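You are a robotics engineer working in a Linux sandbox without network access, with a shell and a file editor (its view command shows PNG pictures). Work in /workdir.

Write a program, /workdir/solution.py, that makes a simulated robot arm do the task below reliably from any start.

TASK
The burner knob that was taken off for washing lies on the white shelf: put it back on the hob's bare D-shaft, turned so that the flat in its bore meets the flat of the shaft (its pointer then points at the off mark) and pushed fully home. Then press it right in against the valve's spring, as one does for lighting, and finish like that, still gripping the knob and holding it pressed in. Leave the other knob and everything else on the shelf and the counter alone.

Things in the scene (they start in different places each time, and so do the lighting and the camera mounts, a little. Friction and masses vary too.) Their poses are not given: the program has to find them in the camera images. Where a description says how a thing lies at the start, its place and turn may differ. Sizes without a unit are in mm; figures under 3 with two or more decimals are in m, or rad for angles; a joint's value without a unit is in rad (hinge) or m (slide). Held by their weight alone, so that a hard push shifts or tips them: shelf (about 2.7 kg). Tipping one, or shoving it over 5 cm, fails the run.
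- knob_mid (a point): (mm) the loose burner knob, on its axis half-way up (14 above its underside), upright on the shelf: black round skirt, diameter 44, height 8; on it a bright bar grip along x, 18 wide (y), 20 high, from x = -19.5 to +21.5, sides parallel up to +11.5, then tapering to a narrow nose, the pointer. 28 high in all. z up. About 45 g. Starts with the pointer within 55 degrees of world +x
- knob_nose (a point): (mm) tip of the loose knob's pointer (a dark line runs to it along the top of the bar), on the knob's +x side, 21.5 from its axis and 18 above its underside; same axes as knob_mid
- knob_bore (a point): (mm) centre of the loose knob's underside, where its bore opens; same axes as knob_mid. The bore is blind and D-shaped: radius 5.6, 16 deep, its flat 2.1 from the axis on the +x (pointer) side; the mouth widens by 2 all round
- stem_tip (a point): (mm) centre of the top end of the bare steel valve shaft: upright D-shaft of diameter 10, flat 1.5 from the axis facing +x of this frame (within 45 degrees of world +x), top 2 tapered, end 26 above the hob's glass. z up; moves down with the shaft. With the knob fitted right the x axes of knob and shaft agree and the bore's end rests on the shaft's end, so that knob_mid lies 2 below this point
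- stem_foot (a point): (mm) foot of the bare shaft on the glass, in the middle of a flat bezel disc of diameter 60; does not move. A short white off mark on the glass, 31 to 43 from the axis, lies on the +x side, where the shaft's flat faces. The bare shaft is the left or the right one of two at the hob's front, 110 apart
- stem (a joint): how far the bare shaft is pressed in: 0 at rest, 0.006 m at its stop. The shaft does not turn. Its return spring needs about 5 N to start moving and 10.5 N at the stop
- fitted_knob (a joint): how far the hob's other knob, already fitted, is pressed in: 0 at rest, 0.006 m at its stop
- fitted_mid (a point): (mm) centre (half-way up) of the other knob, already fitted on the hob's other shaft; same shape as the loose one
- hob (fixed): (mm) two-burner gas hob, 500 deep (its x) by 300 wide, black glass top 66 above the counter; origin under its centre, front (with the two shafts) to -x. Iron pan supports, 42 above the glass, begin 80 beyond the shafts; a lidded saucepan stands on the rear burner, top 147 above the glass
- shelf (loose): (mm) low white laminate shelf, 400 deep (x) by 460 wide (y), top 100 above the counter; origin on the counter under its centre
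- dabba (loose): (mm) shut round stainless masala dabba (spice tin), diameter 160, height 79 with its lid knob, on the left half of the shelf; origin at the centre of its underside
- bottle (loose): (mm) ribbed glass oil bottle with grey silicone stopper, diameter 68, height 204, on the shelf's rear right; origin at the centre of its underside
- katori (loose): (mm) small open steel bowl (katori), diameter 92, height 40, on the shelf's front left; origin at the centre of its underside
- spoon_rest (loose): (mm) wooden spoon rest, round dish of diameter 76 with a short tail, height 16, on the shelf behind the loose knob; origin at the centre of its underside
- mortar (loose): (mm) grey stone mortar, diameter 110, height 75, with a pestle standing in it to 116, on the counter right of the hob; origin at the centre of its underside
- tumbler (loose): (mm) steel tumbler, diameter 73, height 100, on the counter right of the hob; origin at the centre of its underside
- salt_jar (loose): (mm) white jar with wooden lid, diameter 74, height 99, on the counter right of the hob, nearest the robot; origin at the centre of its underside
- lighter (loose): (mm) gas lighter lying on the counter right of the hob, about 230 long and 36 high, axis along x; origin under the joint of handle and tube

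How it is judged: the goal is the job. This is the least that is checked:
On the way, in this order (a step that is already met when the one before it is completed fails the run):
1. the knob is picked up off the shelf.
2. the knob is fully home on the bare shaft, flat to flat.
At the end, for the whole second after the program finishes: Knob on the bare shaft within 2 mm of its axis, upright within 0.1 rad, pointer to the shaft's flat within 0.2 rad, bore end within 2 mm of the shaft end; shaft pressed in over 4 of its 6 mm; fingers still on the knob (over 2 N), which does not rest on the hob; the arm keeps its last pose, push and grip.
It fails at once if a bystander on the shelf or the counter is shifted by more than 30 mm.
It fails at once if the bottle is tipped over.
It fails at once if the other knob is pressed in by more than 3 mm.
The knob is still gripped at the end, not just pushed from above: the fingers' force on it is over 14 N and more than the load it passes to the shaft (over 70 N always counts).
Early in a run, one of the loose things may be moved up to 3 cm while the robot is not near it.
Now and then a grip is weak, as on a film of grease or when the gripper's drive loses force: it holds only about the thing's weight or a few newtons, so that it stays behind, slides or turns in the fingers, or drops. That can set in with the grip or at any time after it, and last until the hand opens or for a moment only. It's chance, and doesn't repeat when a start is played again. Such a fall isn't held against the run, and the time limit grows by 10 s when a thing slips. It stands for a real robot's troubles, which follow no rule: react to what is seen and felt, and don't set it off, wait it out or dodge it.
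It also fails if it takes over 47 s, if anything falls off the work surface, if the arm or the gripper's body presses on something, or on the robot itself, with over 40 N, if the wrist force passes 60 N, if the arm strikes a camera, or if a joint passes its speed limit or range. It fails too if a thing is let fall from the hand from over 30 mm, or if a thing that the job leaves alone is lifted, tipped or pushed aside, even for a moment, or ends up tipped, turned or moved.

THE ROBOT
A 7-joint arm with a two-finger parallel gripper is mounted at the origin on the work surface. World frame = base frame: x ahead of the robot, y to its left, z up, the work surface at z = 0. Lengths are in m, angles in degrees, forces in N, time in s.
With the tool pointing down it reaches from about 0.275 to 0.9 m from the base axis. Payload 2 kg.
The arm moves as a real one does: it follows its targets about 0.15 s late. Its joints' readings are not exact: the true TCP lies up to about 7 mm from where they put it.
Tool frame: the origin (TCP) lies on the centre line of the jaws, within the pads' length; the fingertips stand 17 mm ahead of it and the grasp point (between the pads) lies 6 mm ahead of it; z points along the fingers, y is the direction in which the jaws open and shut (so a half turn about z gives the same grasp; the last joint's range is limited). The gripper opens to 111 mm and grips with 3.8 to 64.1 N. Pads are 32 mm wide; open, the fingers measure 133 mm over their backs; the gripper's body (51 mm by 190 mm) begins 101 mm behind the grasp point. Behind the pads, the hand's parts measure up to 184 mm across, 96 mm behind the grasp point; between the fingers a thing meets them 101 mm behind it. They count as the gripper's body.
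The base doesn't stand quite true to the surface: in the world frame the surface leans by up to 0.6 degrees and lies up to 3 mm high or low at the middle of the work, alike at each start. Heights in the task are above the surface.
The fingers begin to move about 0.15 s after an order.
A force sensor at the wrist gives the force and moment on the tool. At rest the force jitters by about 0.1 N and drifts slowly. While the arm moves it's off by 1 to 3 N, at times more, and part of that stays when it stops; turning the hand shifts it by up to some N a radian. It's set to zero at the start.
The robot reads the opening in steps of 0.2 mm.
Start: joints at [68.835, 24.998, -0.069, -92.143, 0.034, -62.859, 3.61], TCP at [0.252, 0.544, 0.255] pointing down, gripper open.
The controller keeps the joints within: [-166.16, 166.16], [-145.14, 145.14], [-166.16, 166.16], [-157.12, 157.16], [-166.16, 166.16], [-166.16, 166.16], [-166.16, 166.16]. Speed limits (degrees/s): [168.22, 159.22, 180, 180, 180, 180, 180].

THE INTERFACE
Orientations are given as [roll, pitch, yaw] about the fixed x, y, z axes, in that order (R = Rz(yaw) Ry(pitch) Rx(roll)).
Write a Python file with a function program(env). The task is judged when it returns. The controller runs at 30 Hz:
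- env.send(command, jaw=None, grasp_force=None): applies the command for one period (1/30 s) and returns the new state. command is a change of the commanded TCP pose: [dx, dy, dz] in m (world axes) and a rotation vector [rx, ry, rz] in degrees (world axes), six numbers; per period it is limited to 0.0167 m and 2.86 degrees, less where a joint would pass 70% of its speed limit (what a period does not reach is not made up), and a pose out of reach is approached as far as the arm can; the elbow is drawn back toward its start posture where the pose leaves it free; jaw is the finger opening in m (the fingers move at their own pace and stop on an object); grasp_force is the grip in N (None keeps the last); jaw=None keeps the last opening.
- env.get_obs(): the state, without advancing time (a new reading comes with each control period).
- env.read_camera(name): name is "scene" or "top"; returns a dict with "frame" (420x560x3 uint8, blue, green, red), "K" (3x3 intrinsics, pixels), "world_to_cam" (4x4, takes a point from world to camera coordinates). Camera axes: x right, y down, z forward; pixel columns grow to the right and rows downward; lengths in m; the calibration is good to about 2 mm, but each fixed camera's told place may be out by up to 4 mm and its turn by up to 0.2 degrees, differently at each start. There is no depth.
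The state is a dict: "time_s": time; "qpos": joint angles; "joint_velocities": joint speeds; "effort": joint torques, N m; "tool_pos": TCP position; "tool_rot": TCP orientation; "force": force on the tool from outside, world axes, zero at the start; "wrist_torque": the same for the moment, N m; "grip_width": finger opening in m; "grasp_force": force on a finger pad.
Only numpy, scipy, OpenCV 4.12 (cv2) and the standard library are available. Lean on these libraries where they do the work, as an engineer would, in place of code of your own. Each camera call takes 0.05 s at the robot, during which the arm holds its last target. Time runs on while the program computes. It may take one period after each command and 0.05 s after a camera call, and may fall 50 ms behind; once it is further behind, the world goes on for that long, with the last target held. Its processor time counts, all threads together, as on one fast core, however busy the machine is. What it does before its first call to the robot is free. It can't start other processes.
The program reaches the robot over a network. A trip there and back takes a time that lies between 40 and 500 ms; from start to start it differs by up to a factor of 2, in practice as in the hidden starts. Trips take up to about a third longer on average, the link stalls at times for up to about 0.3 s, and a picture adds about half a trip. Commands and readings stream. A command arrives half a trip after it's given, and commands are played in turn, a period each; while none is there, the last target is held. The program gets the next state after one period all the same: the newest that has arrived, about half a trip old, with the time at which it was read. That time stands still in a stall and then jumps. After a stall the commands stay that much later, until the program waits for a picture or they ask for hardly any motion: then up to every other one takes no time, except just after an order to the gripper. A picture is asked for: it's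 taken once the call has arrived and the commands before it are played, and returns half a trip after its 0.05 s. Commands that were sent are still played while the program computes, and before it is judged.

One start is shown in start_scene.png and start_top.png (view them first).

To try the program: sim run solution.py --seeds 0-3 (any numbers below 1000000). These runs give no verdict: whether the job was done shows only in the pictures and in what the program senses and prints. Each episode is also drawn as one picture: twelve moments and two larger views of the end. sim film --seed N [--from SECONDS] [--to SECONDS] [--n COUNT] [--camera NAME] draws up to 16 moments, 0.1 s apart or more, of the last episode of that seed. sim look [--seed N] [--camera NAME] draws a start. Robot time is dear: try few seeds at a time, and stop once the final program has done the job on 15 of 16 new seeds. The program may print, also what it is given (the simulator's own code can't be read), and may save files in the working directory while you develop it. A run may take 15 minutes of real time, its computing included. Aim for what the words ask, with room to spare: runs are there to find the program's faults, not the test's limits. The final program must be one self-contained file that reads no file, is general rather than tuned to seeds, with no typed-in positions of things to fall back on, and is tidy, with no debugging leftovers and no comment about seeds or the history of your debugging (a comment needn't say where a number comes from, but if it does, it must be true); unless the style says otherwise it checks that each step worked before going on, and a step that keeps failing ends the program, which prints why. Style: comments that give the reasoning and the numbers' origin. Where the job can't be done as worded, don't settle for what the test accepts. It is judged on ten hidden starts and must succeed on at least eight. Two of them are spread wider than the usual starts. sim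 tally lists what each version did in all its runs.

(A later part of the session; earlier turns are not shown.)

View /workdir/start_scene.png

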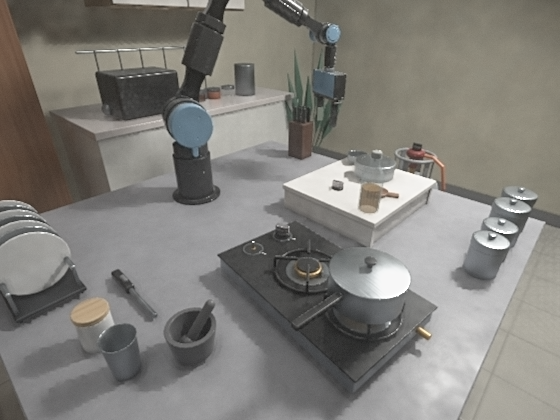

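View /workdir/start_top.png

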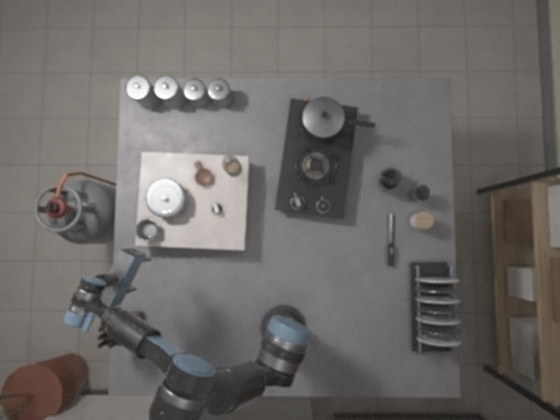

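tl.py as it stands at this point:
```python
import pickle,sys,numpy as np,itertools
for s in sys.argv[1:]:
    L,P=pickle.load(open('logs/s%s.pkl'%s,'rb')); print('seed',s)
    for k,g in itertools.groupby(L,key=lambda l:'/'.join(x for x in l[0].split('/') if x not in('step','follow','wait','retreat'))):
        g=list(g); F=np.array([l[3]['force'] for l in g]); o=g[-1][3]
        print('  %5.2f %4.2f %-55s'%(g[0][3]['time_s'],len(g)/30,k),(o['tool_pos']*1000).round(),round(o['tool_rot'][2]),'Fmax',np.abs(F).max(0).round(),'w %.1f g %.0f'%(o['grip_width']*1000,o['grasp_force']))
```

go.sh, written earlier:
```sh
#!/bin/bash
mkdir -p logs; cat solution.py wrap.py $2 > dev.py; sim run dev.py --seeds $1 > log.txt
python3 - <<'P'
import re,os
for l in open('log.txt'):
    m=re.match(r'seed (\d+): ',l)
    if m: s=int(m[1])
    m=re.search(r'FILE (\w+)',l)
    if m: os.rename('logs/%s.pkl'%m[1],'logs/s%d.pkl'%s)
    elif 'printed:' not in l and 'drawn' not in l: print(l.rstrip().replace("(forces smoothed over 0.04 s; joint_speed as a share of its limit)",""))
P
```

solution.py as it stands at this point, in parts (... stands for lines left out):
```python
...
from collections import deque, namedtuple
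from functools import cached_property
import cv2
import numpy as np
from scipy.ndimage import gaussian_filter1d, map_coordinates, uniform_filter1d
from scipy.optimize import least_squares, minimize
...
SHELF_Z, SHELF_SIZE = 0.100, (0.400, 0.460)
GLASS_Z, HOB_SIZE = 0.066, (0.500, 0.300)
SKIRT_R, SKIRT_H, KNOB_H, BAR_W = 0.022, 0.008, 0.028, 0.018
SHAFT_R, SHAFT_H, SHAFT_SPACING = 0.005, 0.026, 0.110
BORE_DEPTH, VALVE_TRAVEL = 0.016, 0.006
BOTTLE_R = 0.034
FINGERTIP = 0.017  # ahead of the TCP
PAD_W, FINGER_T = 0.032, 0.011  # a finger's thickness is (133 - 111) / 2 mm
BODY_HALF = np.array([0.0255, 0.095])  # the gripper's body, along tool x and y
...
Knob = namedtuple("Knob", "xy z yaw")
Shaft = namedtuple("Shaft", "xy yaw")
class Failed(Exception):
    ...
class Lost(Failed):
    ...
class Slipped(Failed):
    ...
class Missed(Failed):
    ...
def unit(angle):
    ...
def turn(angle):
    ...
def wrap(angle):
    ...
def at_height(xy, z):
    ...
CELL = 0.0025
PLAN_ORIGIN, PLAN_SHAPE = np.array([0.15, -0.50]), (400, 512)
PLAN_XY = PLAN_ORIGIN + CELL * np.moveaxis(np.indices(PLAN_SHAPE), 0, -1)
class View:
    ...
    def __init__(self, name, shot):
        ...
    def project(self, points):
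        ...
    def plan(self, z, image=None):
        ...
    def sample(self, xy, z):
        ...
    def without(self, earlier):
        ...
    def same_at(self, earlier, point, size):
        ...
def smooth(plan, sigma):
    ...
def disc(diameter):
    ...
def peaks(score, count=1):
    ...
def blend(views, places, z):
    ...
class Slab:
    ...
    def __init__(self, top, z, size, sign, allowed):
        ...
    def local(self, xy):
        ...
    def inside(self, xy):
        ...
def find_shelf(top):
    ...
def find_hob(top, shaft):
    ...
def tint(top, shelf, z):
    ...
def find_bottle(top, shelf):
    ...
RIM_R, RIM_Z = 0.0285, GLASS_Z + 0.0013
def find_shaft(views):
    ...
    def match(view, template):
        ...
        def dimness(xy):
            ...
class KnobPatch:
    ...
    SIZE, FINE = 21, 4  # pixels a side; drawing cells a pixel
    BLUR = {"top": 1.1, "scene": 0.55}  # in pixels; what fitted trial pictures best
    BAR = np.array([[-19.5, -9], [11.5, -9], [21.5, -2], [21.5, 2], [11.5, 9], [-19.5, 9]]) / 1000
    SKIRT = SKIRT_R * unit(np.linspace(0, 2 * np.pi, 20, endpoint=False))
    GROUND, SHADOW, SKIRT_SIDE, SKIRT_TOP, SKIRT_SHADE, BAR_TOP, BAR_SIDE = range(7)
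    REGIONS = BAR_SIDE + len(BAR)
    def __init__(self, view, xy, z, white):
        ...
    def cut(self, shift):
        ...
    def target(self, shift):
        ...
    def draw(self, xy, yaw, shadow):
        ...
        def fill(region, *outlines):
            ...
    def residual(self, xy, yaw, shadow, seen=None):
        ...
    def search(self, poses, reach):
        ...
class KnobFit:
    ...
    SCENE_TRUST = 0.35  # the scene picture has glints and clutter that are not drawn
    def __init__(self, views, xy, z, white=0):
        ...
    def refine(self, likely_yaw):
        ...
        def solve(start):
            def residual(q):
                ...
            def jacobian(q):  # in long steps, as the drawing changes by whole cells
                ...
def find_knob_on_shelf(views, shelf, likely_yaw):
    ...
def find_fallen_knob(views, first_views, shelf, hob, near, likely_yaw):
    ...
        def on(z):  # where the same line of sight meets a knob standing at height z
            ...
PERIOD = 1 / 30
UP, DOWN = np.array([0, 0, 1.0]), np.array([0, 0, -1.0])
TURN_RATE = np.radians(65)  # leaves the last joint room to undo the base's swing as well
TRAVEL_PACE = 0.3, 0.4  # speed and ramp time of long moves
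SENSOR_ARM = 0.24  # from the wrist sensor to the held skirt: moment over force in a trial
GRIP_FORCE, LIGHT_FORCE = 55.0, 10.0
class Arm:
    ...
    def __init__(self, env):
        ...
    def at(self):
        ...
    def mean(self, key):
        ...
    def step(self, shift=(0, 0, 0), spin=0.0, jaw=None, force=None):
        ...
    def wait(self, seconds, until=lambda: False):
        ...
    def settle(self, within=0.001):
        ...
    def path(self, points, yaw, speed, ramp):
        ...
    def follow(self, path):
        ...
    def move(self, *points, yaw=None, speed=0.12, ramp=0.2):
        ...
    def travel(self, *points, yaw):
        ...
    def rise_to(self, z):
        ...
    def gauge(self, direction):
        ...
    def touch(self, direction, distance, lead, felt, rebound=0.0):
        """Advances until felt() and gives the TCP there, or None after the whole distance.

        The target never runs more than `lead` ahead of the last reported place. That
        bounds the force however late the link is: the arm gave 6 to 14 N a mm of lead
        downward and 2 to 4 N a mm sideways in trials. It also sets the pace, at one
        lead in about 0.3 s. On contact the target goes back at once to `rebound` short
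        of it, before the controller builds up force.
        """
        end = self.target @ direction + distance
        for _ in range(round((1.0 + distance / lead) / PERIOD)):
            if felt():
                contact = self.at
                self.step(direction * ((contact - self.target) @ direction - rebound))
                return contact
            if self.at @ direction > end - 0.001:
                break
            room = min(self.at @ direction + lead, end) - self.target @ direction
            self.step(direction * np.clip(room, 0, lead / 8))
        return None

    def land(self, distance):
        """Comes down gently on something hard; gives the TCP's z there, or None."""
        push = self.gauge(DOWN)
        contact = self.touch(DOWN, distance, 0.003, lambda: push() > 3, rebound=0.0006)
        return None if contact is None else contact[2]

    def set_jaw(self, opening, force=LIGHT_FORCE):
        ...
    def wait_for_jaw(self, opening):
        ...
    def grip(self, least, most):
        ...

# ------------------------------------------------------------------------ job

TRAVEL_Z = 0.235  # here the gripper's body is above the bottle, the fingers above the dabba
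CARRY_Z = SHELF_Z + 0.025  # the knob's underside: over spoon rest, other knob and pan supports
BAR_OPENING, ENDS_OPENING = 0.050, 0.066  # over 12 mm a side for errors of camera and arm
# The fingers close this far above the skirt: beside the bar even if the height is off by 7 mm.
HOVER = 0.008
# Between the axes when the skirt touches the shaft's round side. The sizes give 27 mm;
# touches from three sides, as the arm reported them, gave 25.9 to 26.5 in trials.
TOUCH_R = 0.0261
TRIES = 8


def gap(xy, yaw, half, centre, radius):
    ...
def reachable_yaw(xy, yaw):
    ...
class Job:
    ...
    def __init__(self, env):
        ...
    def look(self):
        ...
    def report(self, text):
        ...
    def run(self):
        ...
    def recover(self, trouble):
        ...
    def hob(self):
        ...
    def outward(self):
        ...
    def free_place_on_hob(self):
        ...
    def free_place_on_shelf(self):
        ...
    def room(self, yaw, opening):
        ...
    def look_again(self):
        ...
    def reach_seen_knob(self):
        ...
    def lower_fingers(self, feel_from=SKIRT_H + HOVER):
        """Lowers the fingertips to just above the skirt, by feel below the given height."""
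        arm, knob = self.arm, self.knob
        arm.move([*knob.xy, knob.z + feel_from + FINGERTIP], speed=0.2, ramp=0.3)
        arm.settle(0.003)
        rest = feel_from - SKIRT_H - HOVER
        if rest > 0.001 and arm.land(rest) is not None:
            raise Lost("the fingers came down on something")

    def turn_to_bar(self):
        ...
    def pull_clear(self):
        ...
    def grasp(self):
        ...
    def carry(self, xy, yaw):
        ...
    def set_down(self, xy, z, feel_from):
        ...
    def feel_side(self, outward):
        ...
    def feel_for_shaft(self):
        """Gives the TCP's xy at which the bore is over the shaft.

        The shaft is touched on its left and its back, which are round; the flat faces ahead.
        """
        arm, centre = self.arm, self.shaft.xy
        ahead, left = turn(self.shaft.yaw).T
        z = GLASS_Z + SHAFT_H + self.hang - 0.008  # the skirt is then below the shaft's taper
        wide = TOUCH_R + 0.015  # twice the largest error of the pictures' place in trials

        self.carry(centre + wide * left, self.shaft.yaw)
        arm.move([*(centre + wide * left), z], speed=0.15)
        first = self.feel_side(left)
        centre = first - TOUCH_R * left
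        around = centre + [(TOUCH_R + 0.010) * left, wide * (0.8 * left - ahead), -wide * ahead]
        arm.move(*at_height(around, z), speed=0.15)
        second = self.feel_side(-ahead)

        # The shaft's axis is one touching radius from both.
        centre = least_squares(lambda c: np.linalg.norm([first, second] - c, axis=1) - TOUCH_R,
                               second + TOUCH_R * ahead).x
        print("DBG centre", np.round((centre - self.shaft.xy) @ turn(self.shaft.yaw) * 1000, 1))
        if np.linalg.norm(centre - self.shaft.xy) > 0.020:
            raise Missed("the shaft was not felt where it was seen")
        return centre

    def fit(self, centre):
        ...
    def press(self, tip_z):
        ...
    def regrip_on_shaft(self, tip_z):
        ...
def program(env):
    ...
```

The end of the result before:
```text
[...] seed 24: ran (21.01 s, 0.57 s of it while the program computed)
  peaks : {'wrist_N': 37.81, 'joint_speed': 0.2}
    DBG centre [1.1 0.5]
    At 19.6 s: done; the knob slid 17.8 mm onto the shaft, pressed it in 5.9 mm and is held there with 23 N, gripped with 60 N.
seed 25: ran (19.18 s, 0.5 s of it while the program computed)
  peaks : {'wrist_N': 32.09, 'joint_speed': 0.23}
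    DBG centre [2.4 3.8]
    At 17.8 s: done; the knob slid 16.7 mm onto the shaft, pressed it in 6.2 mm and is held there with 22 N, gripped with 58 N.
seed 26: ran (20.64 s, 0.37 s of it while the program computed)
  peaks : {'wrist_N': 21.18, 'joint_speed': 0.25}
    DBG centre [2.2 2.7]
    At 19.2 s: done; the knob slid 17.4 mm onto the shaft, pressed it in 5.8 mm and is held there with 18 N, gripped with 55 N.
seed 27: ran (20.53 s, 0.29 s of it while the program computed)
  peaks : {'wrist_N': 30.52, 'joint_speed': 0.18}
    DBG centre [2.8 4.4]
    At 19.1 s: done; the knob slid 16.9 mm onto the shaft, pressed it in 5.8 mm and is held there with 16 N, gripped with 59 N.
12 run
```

```bash
cd /workdir; python3 - <<'E'
import pickle,numpy as np
np.set_printoptions(linewidth=200,suppress=True,precision=2,floatmode='fixed')
for s in range(16,28):
    L,P=pickle.load(open('logs/s%s.pkl'%s,'rb'))
    F=np.array([np.linalg.norm(l[3]['force']) for l in L]); i=F.argmax(); print(s,L[i][0],F[i].round(), 'side peak', round(max(np.linalg.norm(l[3]['wrist_torque'][:2]) for l in L if 'feel_for' in l[0] and 'carry' not in l[0])/.24,1))
    if s in(20,24):
        T=L[0][3]['tool_pos']+np.cumsum([l[1][:3] for l in L],0)
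        for j in range(i-14,i+10):
            l=L[j];o=l[3];print('  %.2f'%o['time_s'],l[0][-25:],'%.2f'%(T[j,2]*1000),o['tool_pos']*1000,o['force'],'%.1f %.1f'%(o['grip_width']*1000,o['grasp_force']))
E
python3 tl.py 22 | cut -c1-120
```

```text
16 grasp/grip/wait 27.0 side peak 11.9
17 grasp/grip/wait 25.0 side peak 10.0
18 grasp/grip/wait 33.0 side peak 11.3
19 grasp/grip/wait 29.0 side peak 8.6
20 grasp/grip/wait 47.0 side peak 10.3
  5.73 grasp/land/touch 125.54 [447.40 223.45 128.22] [ 6.48 -4.24  0.40] 22.0 0.0
  5.78 grasp/land/touch 125.23 [447.37 223.42 127.75] [ 6.30 -4.21  0.58] 22.0 0.0
  5.80 grasp/land/touch 124.86 [447.35 223.41 127.47] [ 6.34 -4.23  0.08] 22.0 0.0
  5.83 grasp/land/touch 124.48 [447.32 223.39 127.11] [ 6.32 -4.35  0.10] 22.0 0.0
  5.87 grasp/land/touch 124.12 [447.29 223.37 126.75] [ 6.58 -4.50  0.08] 22.0 0.0
  5.90 grasp/land/touch 123.76 [447.28 223.36 126.42] [ 6.25 -4.48  0.14] 22.0 0.0
  5.94 grasp/land/touch 123.43 [447.29 223.36 126.00] [ 6.20 -4.44  0.12] 22.0 0.0
  5.97 grasp/land/touch 123.05 [447.29 223.37 125.67] [ 6.58 -4.31  0.24] 22.0 0.0
  6.01 grasp/land/touch 122.68 [447.29 223.36 125.32] [ 6.30 -4.39  0.17] 22.0 0.0
  6.03 grasp/land/touch 122.33 [447.28 223.36 125.05] [ 6.13 -4.43  1.59] 22.0 1.0
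  6.07 grasp/land/touch 122.06 [447.29 223.36 124.93] [ 3.66 -4.06 17.94] 22.0 9.0
  6.11 grasp/land/touch 125.54 [447.31 223.36 124.89] [ 1.34 -3.90 27.14] 22.0 13.6
  6.14 grasp/grip/set_jaw 125.54 [447.31 223.36 124.86] [ 0.03 -4.03 33.59] 22.0 16.8
  6.17 grasp/grip/wait 125.54 [447.31 223.37 124.82] [-1.67 -4.29 40.25] 22.0 20.1
  6.21 grasp/grip/wait 125.54 [447.32 223.36 124.80] [-2.70 -4.35 46.54] 22.0 23.2
  6.24 grasp/grip/wait 125.54 [447.32 223.37 124.81] [-1.62 -3.70 42.33] 22.0 21.1
  6.28 grasp/grip/wait 125.54 [447.35 223.39 124.89] [ 0.42 -4.92 23.84] 22.0 12.0
  6.31 grasp/grip/wait 125.54 [447.49 223.41 124.97] [ 4.19 -4.33 11.14] 22.0 5.5
  6.34 grasp/grip/wait 125.54 [447.50 223.42 124.98] [ 4.89 -4.38 10.27] 22.0 5.1
  6.36 grasp/grip/wait 125.54 [447.51 223.41 124.99] [ 4.91 -4.49  9.90] 21.6 5.9
  6.38 grasp/grip/wait 125.54 [447.70 223.52 125.02] [ 7.89 -3.26  6.14] 20.0 8.8
  6.38 grasp/grip/wait 125.54 [447.70 223.52 125.02] [ 7.89 -3.26  6.14] 20.0 8.8
  6.38 grasp/grip/wait 125.54 [447.70 223.52 125.02] [ 7.89 -3.26  6.14] 20.0 8.8
  6.38 grasp/grip/wait 125.54 [447.70 223.52 125.02] [ 7.89 -3.26  6.14] 20.0 8.8
21 grasp/grip/wait 38.0 side peak 10.6
22 grasp/grip/wait 36.0 side peak 11.1
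23 grasp/grip/wait 38.0 side peak 10.2
24 grasp/grip/wait 40.0 side peak 10.9
  5.39 grasp/land/touch 125.23 [385.44 293.31 127.91] [1.43 1.63 0.03] 22.0 0.0
  5.43 grasp/land/touch 124.92 [385.43 293.29 127.48] [ 1.20  1.84 -0.00] 22.0 0.0
  5.46 grasp/land/touch 124.54 [385.42 293.29 127.21] [ 1.25  2.01 -0.09] 22.0 0.0
  5.51 grasp/land/touch 124.22 [385.39 293.26 126.69] [ 0.94  2.14 -0.24] 22.0 0.0
  5.54 grasp/land/touch 123.84 [385.37 293.23 126.37] [ 0.93  1.83 -0.15] 22.0 0.0
  5.58 grasp/land/touch 123.47 [385.36 293.21 126.07] [ 1.34  1.81 -0.24] 22.0 0.0
  5.61 grasp/land/touch 123.09 [385.35 293.21 125.81] [ 1.12  1.82 -0.40] 22.0 0.0
  5.64 grasp/land/touch 122.82 [385.36 293.20 125.55] [ 1.04  1.80 -0.03] 22.0 0.0
  5.67 grasp/land/touch 122.57 [385.36 293.21 125.41] [-0.56  1.46 10.59] 22.0 5.4
  5.71 grasp/land/touch 126.02 [385.38 293.21 125.38] [-2.26  0.90 16.67] 22.0 8.3
  5.73 grasp/grip/set_jaw 126.02 [385.38 293.22 125.36] [-3.61  0.06 20.01] 22.0 10.1
  5.77 grasp/grip/wait 126.02 [385.38 293.22 125.33] [-4.73 -0.16 24.63] 22.0 12.3
  5.80 grasp/grip/wait 126.02 [385.39 293.22 125.31] [-5.48 -0.34 29.54] 22.0 14.9
  5.84 grasp/grip/wait 126.02 [385.39 293.22 125.28] [-7.16 -0.68 35.83] 22.0 18.0
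  5.88 grasp/grip/wait 126.02 [385.39 293.23 125.27] [-7.69 -0.54 39.46] 22.0 19.7
  5.91 grasp/grip/wait 126.02 [385.40 293.21 125.29] [-6.28  0.64 34.75] 22.0 17.5
  5.92 grasp/grip/wait 126.02 [385.39 293.21 125.30] [-5.57  0.73 31.99] 22.0 16.0
  5.95 grasp/grip/wait 126.02 [385.43 293.24 125.37] [-3.64 -0.27 17.45] 22.0 8.7
  6.00 grasp/grip/wait 126.02 [385.62 293.34 125.44] [-0.20  1.00  6.98] 22.0 3.6
  6.03 grasp/grip/wait 126.02 [385.73 293.22 125.47] [ 1.19 -0.92  8.16] 18.8 5.7
  6.08 grasp/grip/wait 126.02 [385.79 293.20 125.48] [1.07 1.09 5.80] 17.9 58.9
  6.10 grasp/grip/wait 126.02 [385.78 293.20 125.48] [0.83 0.65 6.05] 17.9 58.9
  6.13 grasp/grip/wait 126.02 [385.79 293.19 125.47] [0.45 0.76 6.46] 17.9 59.0
  6.17 carry/rise_to/move/follow 126.58 [385.79 293.19 125.47] [0.42 0.87 6.79] 17.9 59.0
25 grasp/grip/wait 35.0 side peak 12.2
26 grasp/grip/wait 23.0 side peak 9.5
27 grasp/grip/wait 34.0 side peak 9.2
seed 22
   1.77 0.03 reach_seen_knob/set_jaw                                 [252. 544. 255.] 65 Fmax [0. 0. 0.] w 111.1 g 0
   1.82 1.90 reach_seen_knob/travel                                  [548. 256. 237.] 1 Fmax [2. 4. 2.] w 50.1 g 0
   3.73 0.40 reach_seen_knob/move                                    [571. 238. 228.] -4 Fmax [1. 3. 2.] w 50.1 g 0
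   4.34 0.63 reach_seen_knob/lower_fingers/move                      [571. 237. 195.] -4 Fmax [0. 2. 1.] w 50.1 g 0
   4.98 0.53 reach_seen_knob/lower_fingers/settle                    [570. 236. 132.] -4 Fmax [1. 2. 1.] w 50.1 g 0
   5.52 0.03 grasp/set_jaw                                           [570. 236. 132.] -4 Fmax [0. 2. 0.] w 50.1 g 0
   5.56 0.73 grasp/wait_for_jaw                                      [571. 237. 133.] -4 Fmax [0. 2. 0.] w 22.3 g 0
   6.28 2.17 grasp/land/touch                                        [571. 237. 124.] -4 Fmax [2. 2. 7.] w 22.0 g 3
   8.44 0.03 grasp/grip/set_jaw                                      [571. 237. 124.] -4 Fmax [3. 2. 9.] w 22.0 g 5
   8.49 0.60 grasp/grip                                              [571. 237. 124.] -4 Fmax [10.  4. 34.] w 17.9 g 59
   9.07 0.47 feel_for_shaft/carry/rise_to/move                       [571. 237. 124.] -4 Fmax [1. 3. 6.] w 17.9 g 58
   9.55 1.97 feel_for_shaft/carry                                    [ 504. -133.  150.] 20 Fmax [1. 4. 3.] w 17.9 g 58
  11.53 0.50 feel_for_shaft/move                                     [ 487. -221.  149.] 26 Fmax [1. 2. 2.] w 17.9 g 58
  12.02 0.53 feel_for_shaft/feel_side/settle                         [ 487. -221.  107.] 26 Fmax [2. 2. 1.] w 17.9 g 58
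  12.55 1.63 feel_for_shaft/feel_side/touch                          [ 493. -232.  108.] 26 Fmax [2. 4. 1.] w 17.9 g 58
  14.18 0.27 feel_for_shaft/feel_side                                [ 493. -233.  107.] 26 Fmax [ 4. 10.  2.] w 17.9 g 
  14.45 0.77 feel_for_shaft/move                                     [ 465. -239.  109.] 26 Fmax [ 5. 10.  2.] w 17.9 g 
  15.22 0.43 feel_for_shaft/feel_side/settle                         [ 467. -274.  107.] 26 Fmax [2. 2. 1.] w 17.9 g 58
  15.64 1.50 feel_for_shaft/feel_side/touch                          [ 487. -264.  108.] 26 Fmax [5. 2. 1.] w 17.9 g 58
  17.12 0.27 feel_for_shaft/feel_side                                [ 487. -263.  107.] 26 Fmax [10.  5.  2.] w 17.9 g 
  17.41 0.83 fit/move                                                [ 499. -259.  125.] 26 Fmax [5. 1. 1.] w 17.9 g 58
  18.24 0.47 fit/press/settle                                        [ 510. -252.  119.] 26 Fmax [1. 2. 1.] w 17.9 g 58
  18.72 1.77 fit/press/touch                                         [ 510. -252.   99.] 26 Fmax [1. 2. 5.] w 17.9 g 58
  20.49 0.30 fit/press/move                                          [ 510. -252.   96.] 26 Fmax [1. 1. 7.] w 17.9 g 59
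  20.71 1.07 fit/press/touch                                         [ 510. -252.   93.] 26 Fmax [ 2.  2. 16.] w 17.9 g 
  21.82 0.17 fit/press/move                                          [ 510. -252.   93.] 26 Fmax [ 3.  3. 20.] w 17.9 g 
  22.01 0.60 fit/press                                               [ 510. -252.   93.] 26 Fmax [ 3.  3. 20.] w 17.9 g
```

```bash
cd /workdir; python3 - <<'E'
s=open('solution.py').read()
def rep(a,b):
    global s
    assert s.count(a)==1,a
    s=s.replace(a,b)
rep("def land(self, distance):","def land(self, distance, lead=0.0022):")
rep("self.touch(DOWN, distance, 0.003, lambda","self.touch(DOWN, distance, lead, lambda")
rep("gave 6 to 14 N a mm","gave up to 16 N a mm")
rep("arm.land(rest) is not None","arm.land(rest, lead=0.003) is not None")
rep("HOVER = 0.008","HOVER = 0.007")
rep("wide = TOUCH_R + 0.015  # twice the largest error of the pictures' place in trials","wide = TOUCH_R + 0.016  # the pictures' place was out by up to 10 mm in trials")
open('solution.py','w').write(s)
E
mk(){ cat > inj_$1.py <<E

_send=_Env.send
def _inj(s,c,jaw=None,grasp_force=None):
    import sys
    st=s.__dict__.setdefault('st',{'n':None})
    tag=s.log[-1][0] if s.log else ''; o=s.log[-1][3] if s.log else None
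    if st['n'] is None and o and ($2): st['n']=0; print('INJECT',o['time_s'],o['tool_pos'].round(3))
    if st['n'] is not None:
        st['n']+=1
        if jaw is not None: st['n']=99
        $3
    r=_send(s,c,jaw,grasp_force)
    $4
    return r
_Env.send=_inj
E
sed -i 's/names\[:names.index(.run.)\]\[::-1\]\[:-1\]/[n for n in names[:names.index("run")][::-1][:-1] if n!="_inj"]/' wrap.py; }
DROP="jaw={1:.024,7:0.}.get(st['n'],jaw)"
MASK="if st['n'] is not None and st['n']<12: r=dict(r,grasp_force=55.)"
mk gap "'carry' in tag and o['tool_pos'][1]<.13" "$DROP" "$MASK"
mk hob "'carry' in tag and o['tool_pos'][1]<-.0" "$DROP" "$MASK"
mk shelf "'carry' in tag and o['tool_pos'][1]<.33" "$DROP" "$MASK"
mk probe "'feel_side/touch' in tag and o['time_s']>s.__dict__.setdefault('t0',o['time_s'])+.6" "$DROP" "$MASK"
mk sag "'press/touch' in tag and o['tool_pos'][2]<.110" "grasp_force=3.8 if st['n']==1 else grasp_force" "pass"
cat > inj_flip.py <<'E'

_f=find_knob_on_shelf
def find_knob_on_shelf(v,s,l):
    k,d=_f(v,s,l); return k._replace(yaw=wrap(k.yaw+np.pi)),True
E
./go.sh 9 inj_gap.py; ./go.sh 6 inj_hob.py; ./go.sh 13 inj_shelf.py; ./go.sh 12 inj_probe.py; ./go.sh 15 inj_sag.py; ./go.sh 8 inj_flip.py
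```

```text
seed 9: ran (31.22 s, 0.84 s of it while the program computed)
  peaks : {'wrist_N': 31.23, 'joint_speed': 0.42}
    INJECT 7.2833 [0.435 0.124 0.15 ]
    At 7.7 s: the grip has lost its force.
    At 7.8 s: the knob has left the fingers.
    DBG centre [3.8 4. ]
    At 29.8 s: done; the knob slid 18.1 mm onto the shaft, pressed it in 5.9 mm and is held there with 18 N, gripped with 57 N.
1 run
seed 6: ran (21.68 s, 2.48 s of it while the program computed)
  peaks : {'wrist_N': 32.02, 'joint_speed': 0.21}
    INJECT 8.25 [ 0.472 -0.     0.151]
    At 8.7 s: the grip has lost its force.
    At 8.9 s: the knob has left the fingers.
    At 11.0 s: no upright knob is to be seen where it fell.
    At 12.7 s: no upright knob is to be seen where it fell.
    At 14.3 s: no upright knob is to be seen where it fell.
    At 16.1 s: no upright knob is to be seen where it fell.
    At 17.8 s: no upright knob is to be seen where it fell.
    At 19.4 s: no upright knob is to be seen where it fell.
    Giving up: 8 tries did not do it; in the last, no upright knob is to be seen where it fell.
1 run
seed 13: ran (34.43 s, 1.16 s of it while the program computed)
  peaks : {'wrist_N': 23.4, 'joint_speed': 0.25}
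    INJECT 7.9083 [0.44  0.324 0.151]
    At 8.3 s: the grip has lost its force.
    At 8.6 s: the knob has left the fingers.
    DBG centre [ 2.7 -2.4]
    At 33.0 s: done; the knob slid 16.9 mm onto the shaft, pressed it in 5.9 mm and is held there with 21 N, gripped with 61 N.
1 run
seed 12: ran (29.62 s, 0.63 s of it while the program computed)
  peaks : {'wrist_N': 43.13, 'joint_speed': 0.15}
    INJECT 9.5667 [0.521 0.01  0.109]
    At 10.0 s: the grip has lost its force.
    DBG centre [-0.5 -0. ]
    At 28.2 s: done; the knob slid 16.4 mm onto the shaft, pressed it in 6.1 mm and is held there with 23 N, gripped with 60 N.
1 run
seed 15: ran (35.61 s, 0.44 s of it while the program computed)
  peaks : {'wrist_N': 19.97, 'joint_speed': 0.24}
    DBG centre [0.6 1.7]
    INJECT 16.5917 [ 0.525 -0.137  0.109]
    At 16.7 s: the grip has lost its force; gripping again on the shaft.
    At 16.8 s: the grip has lost its force.
    DBG centre [1.6 1.8]
    At 34.2 s: done; the knob slid 16.1 mm onto the shaft, pressed it in 6.1 mm and is held there with 20 N, gripped with 58 N.
1 run
seed 8: ran (25.08 s, 0.53 s of it while the program computed)
  peaks : {'wrist_N': 21.32, 'joint_speed': 0.53}
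    DBG centre [2.  7.5]
    At 23.7 s: done; the knob slid 3.4 mm onto the shaft, pressed it in 20.6 mm and is held there with 17 N, gripped with 55 N.
1 run
```

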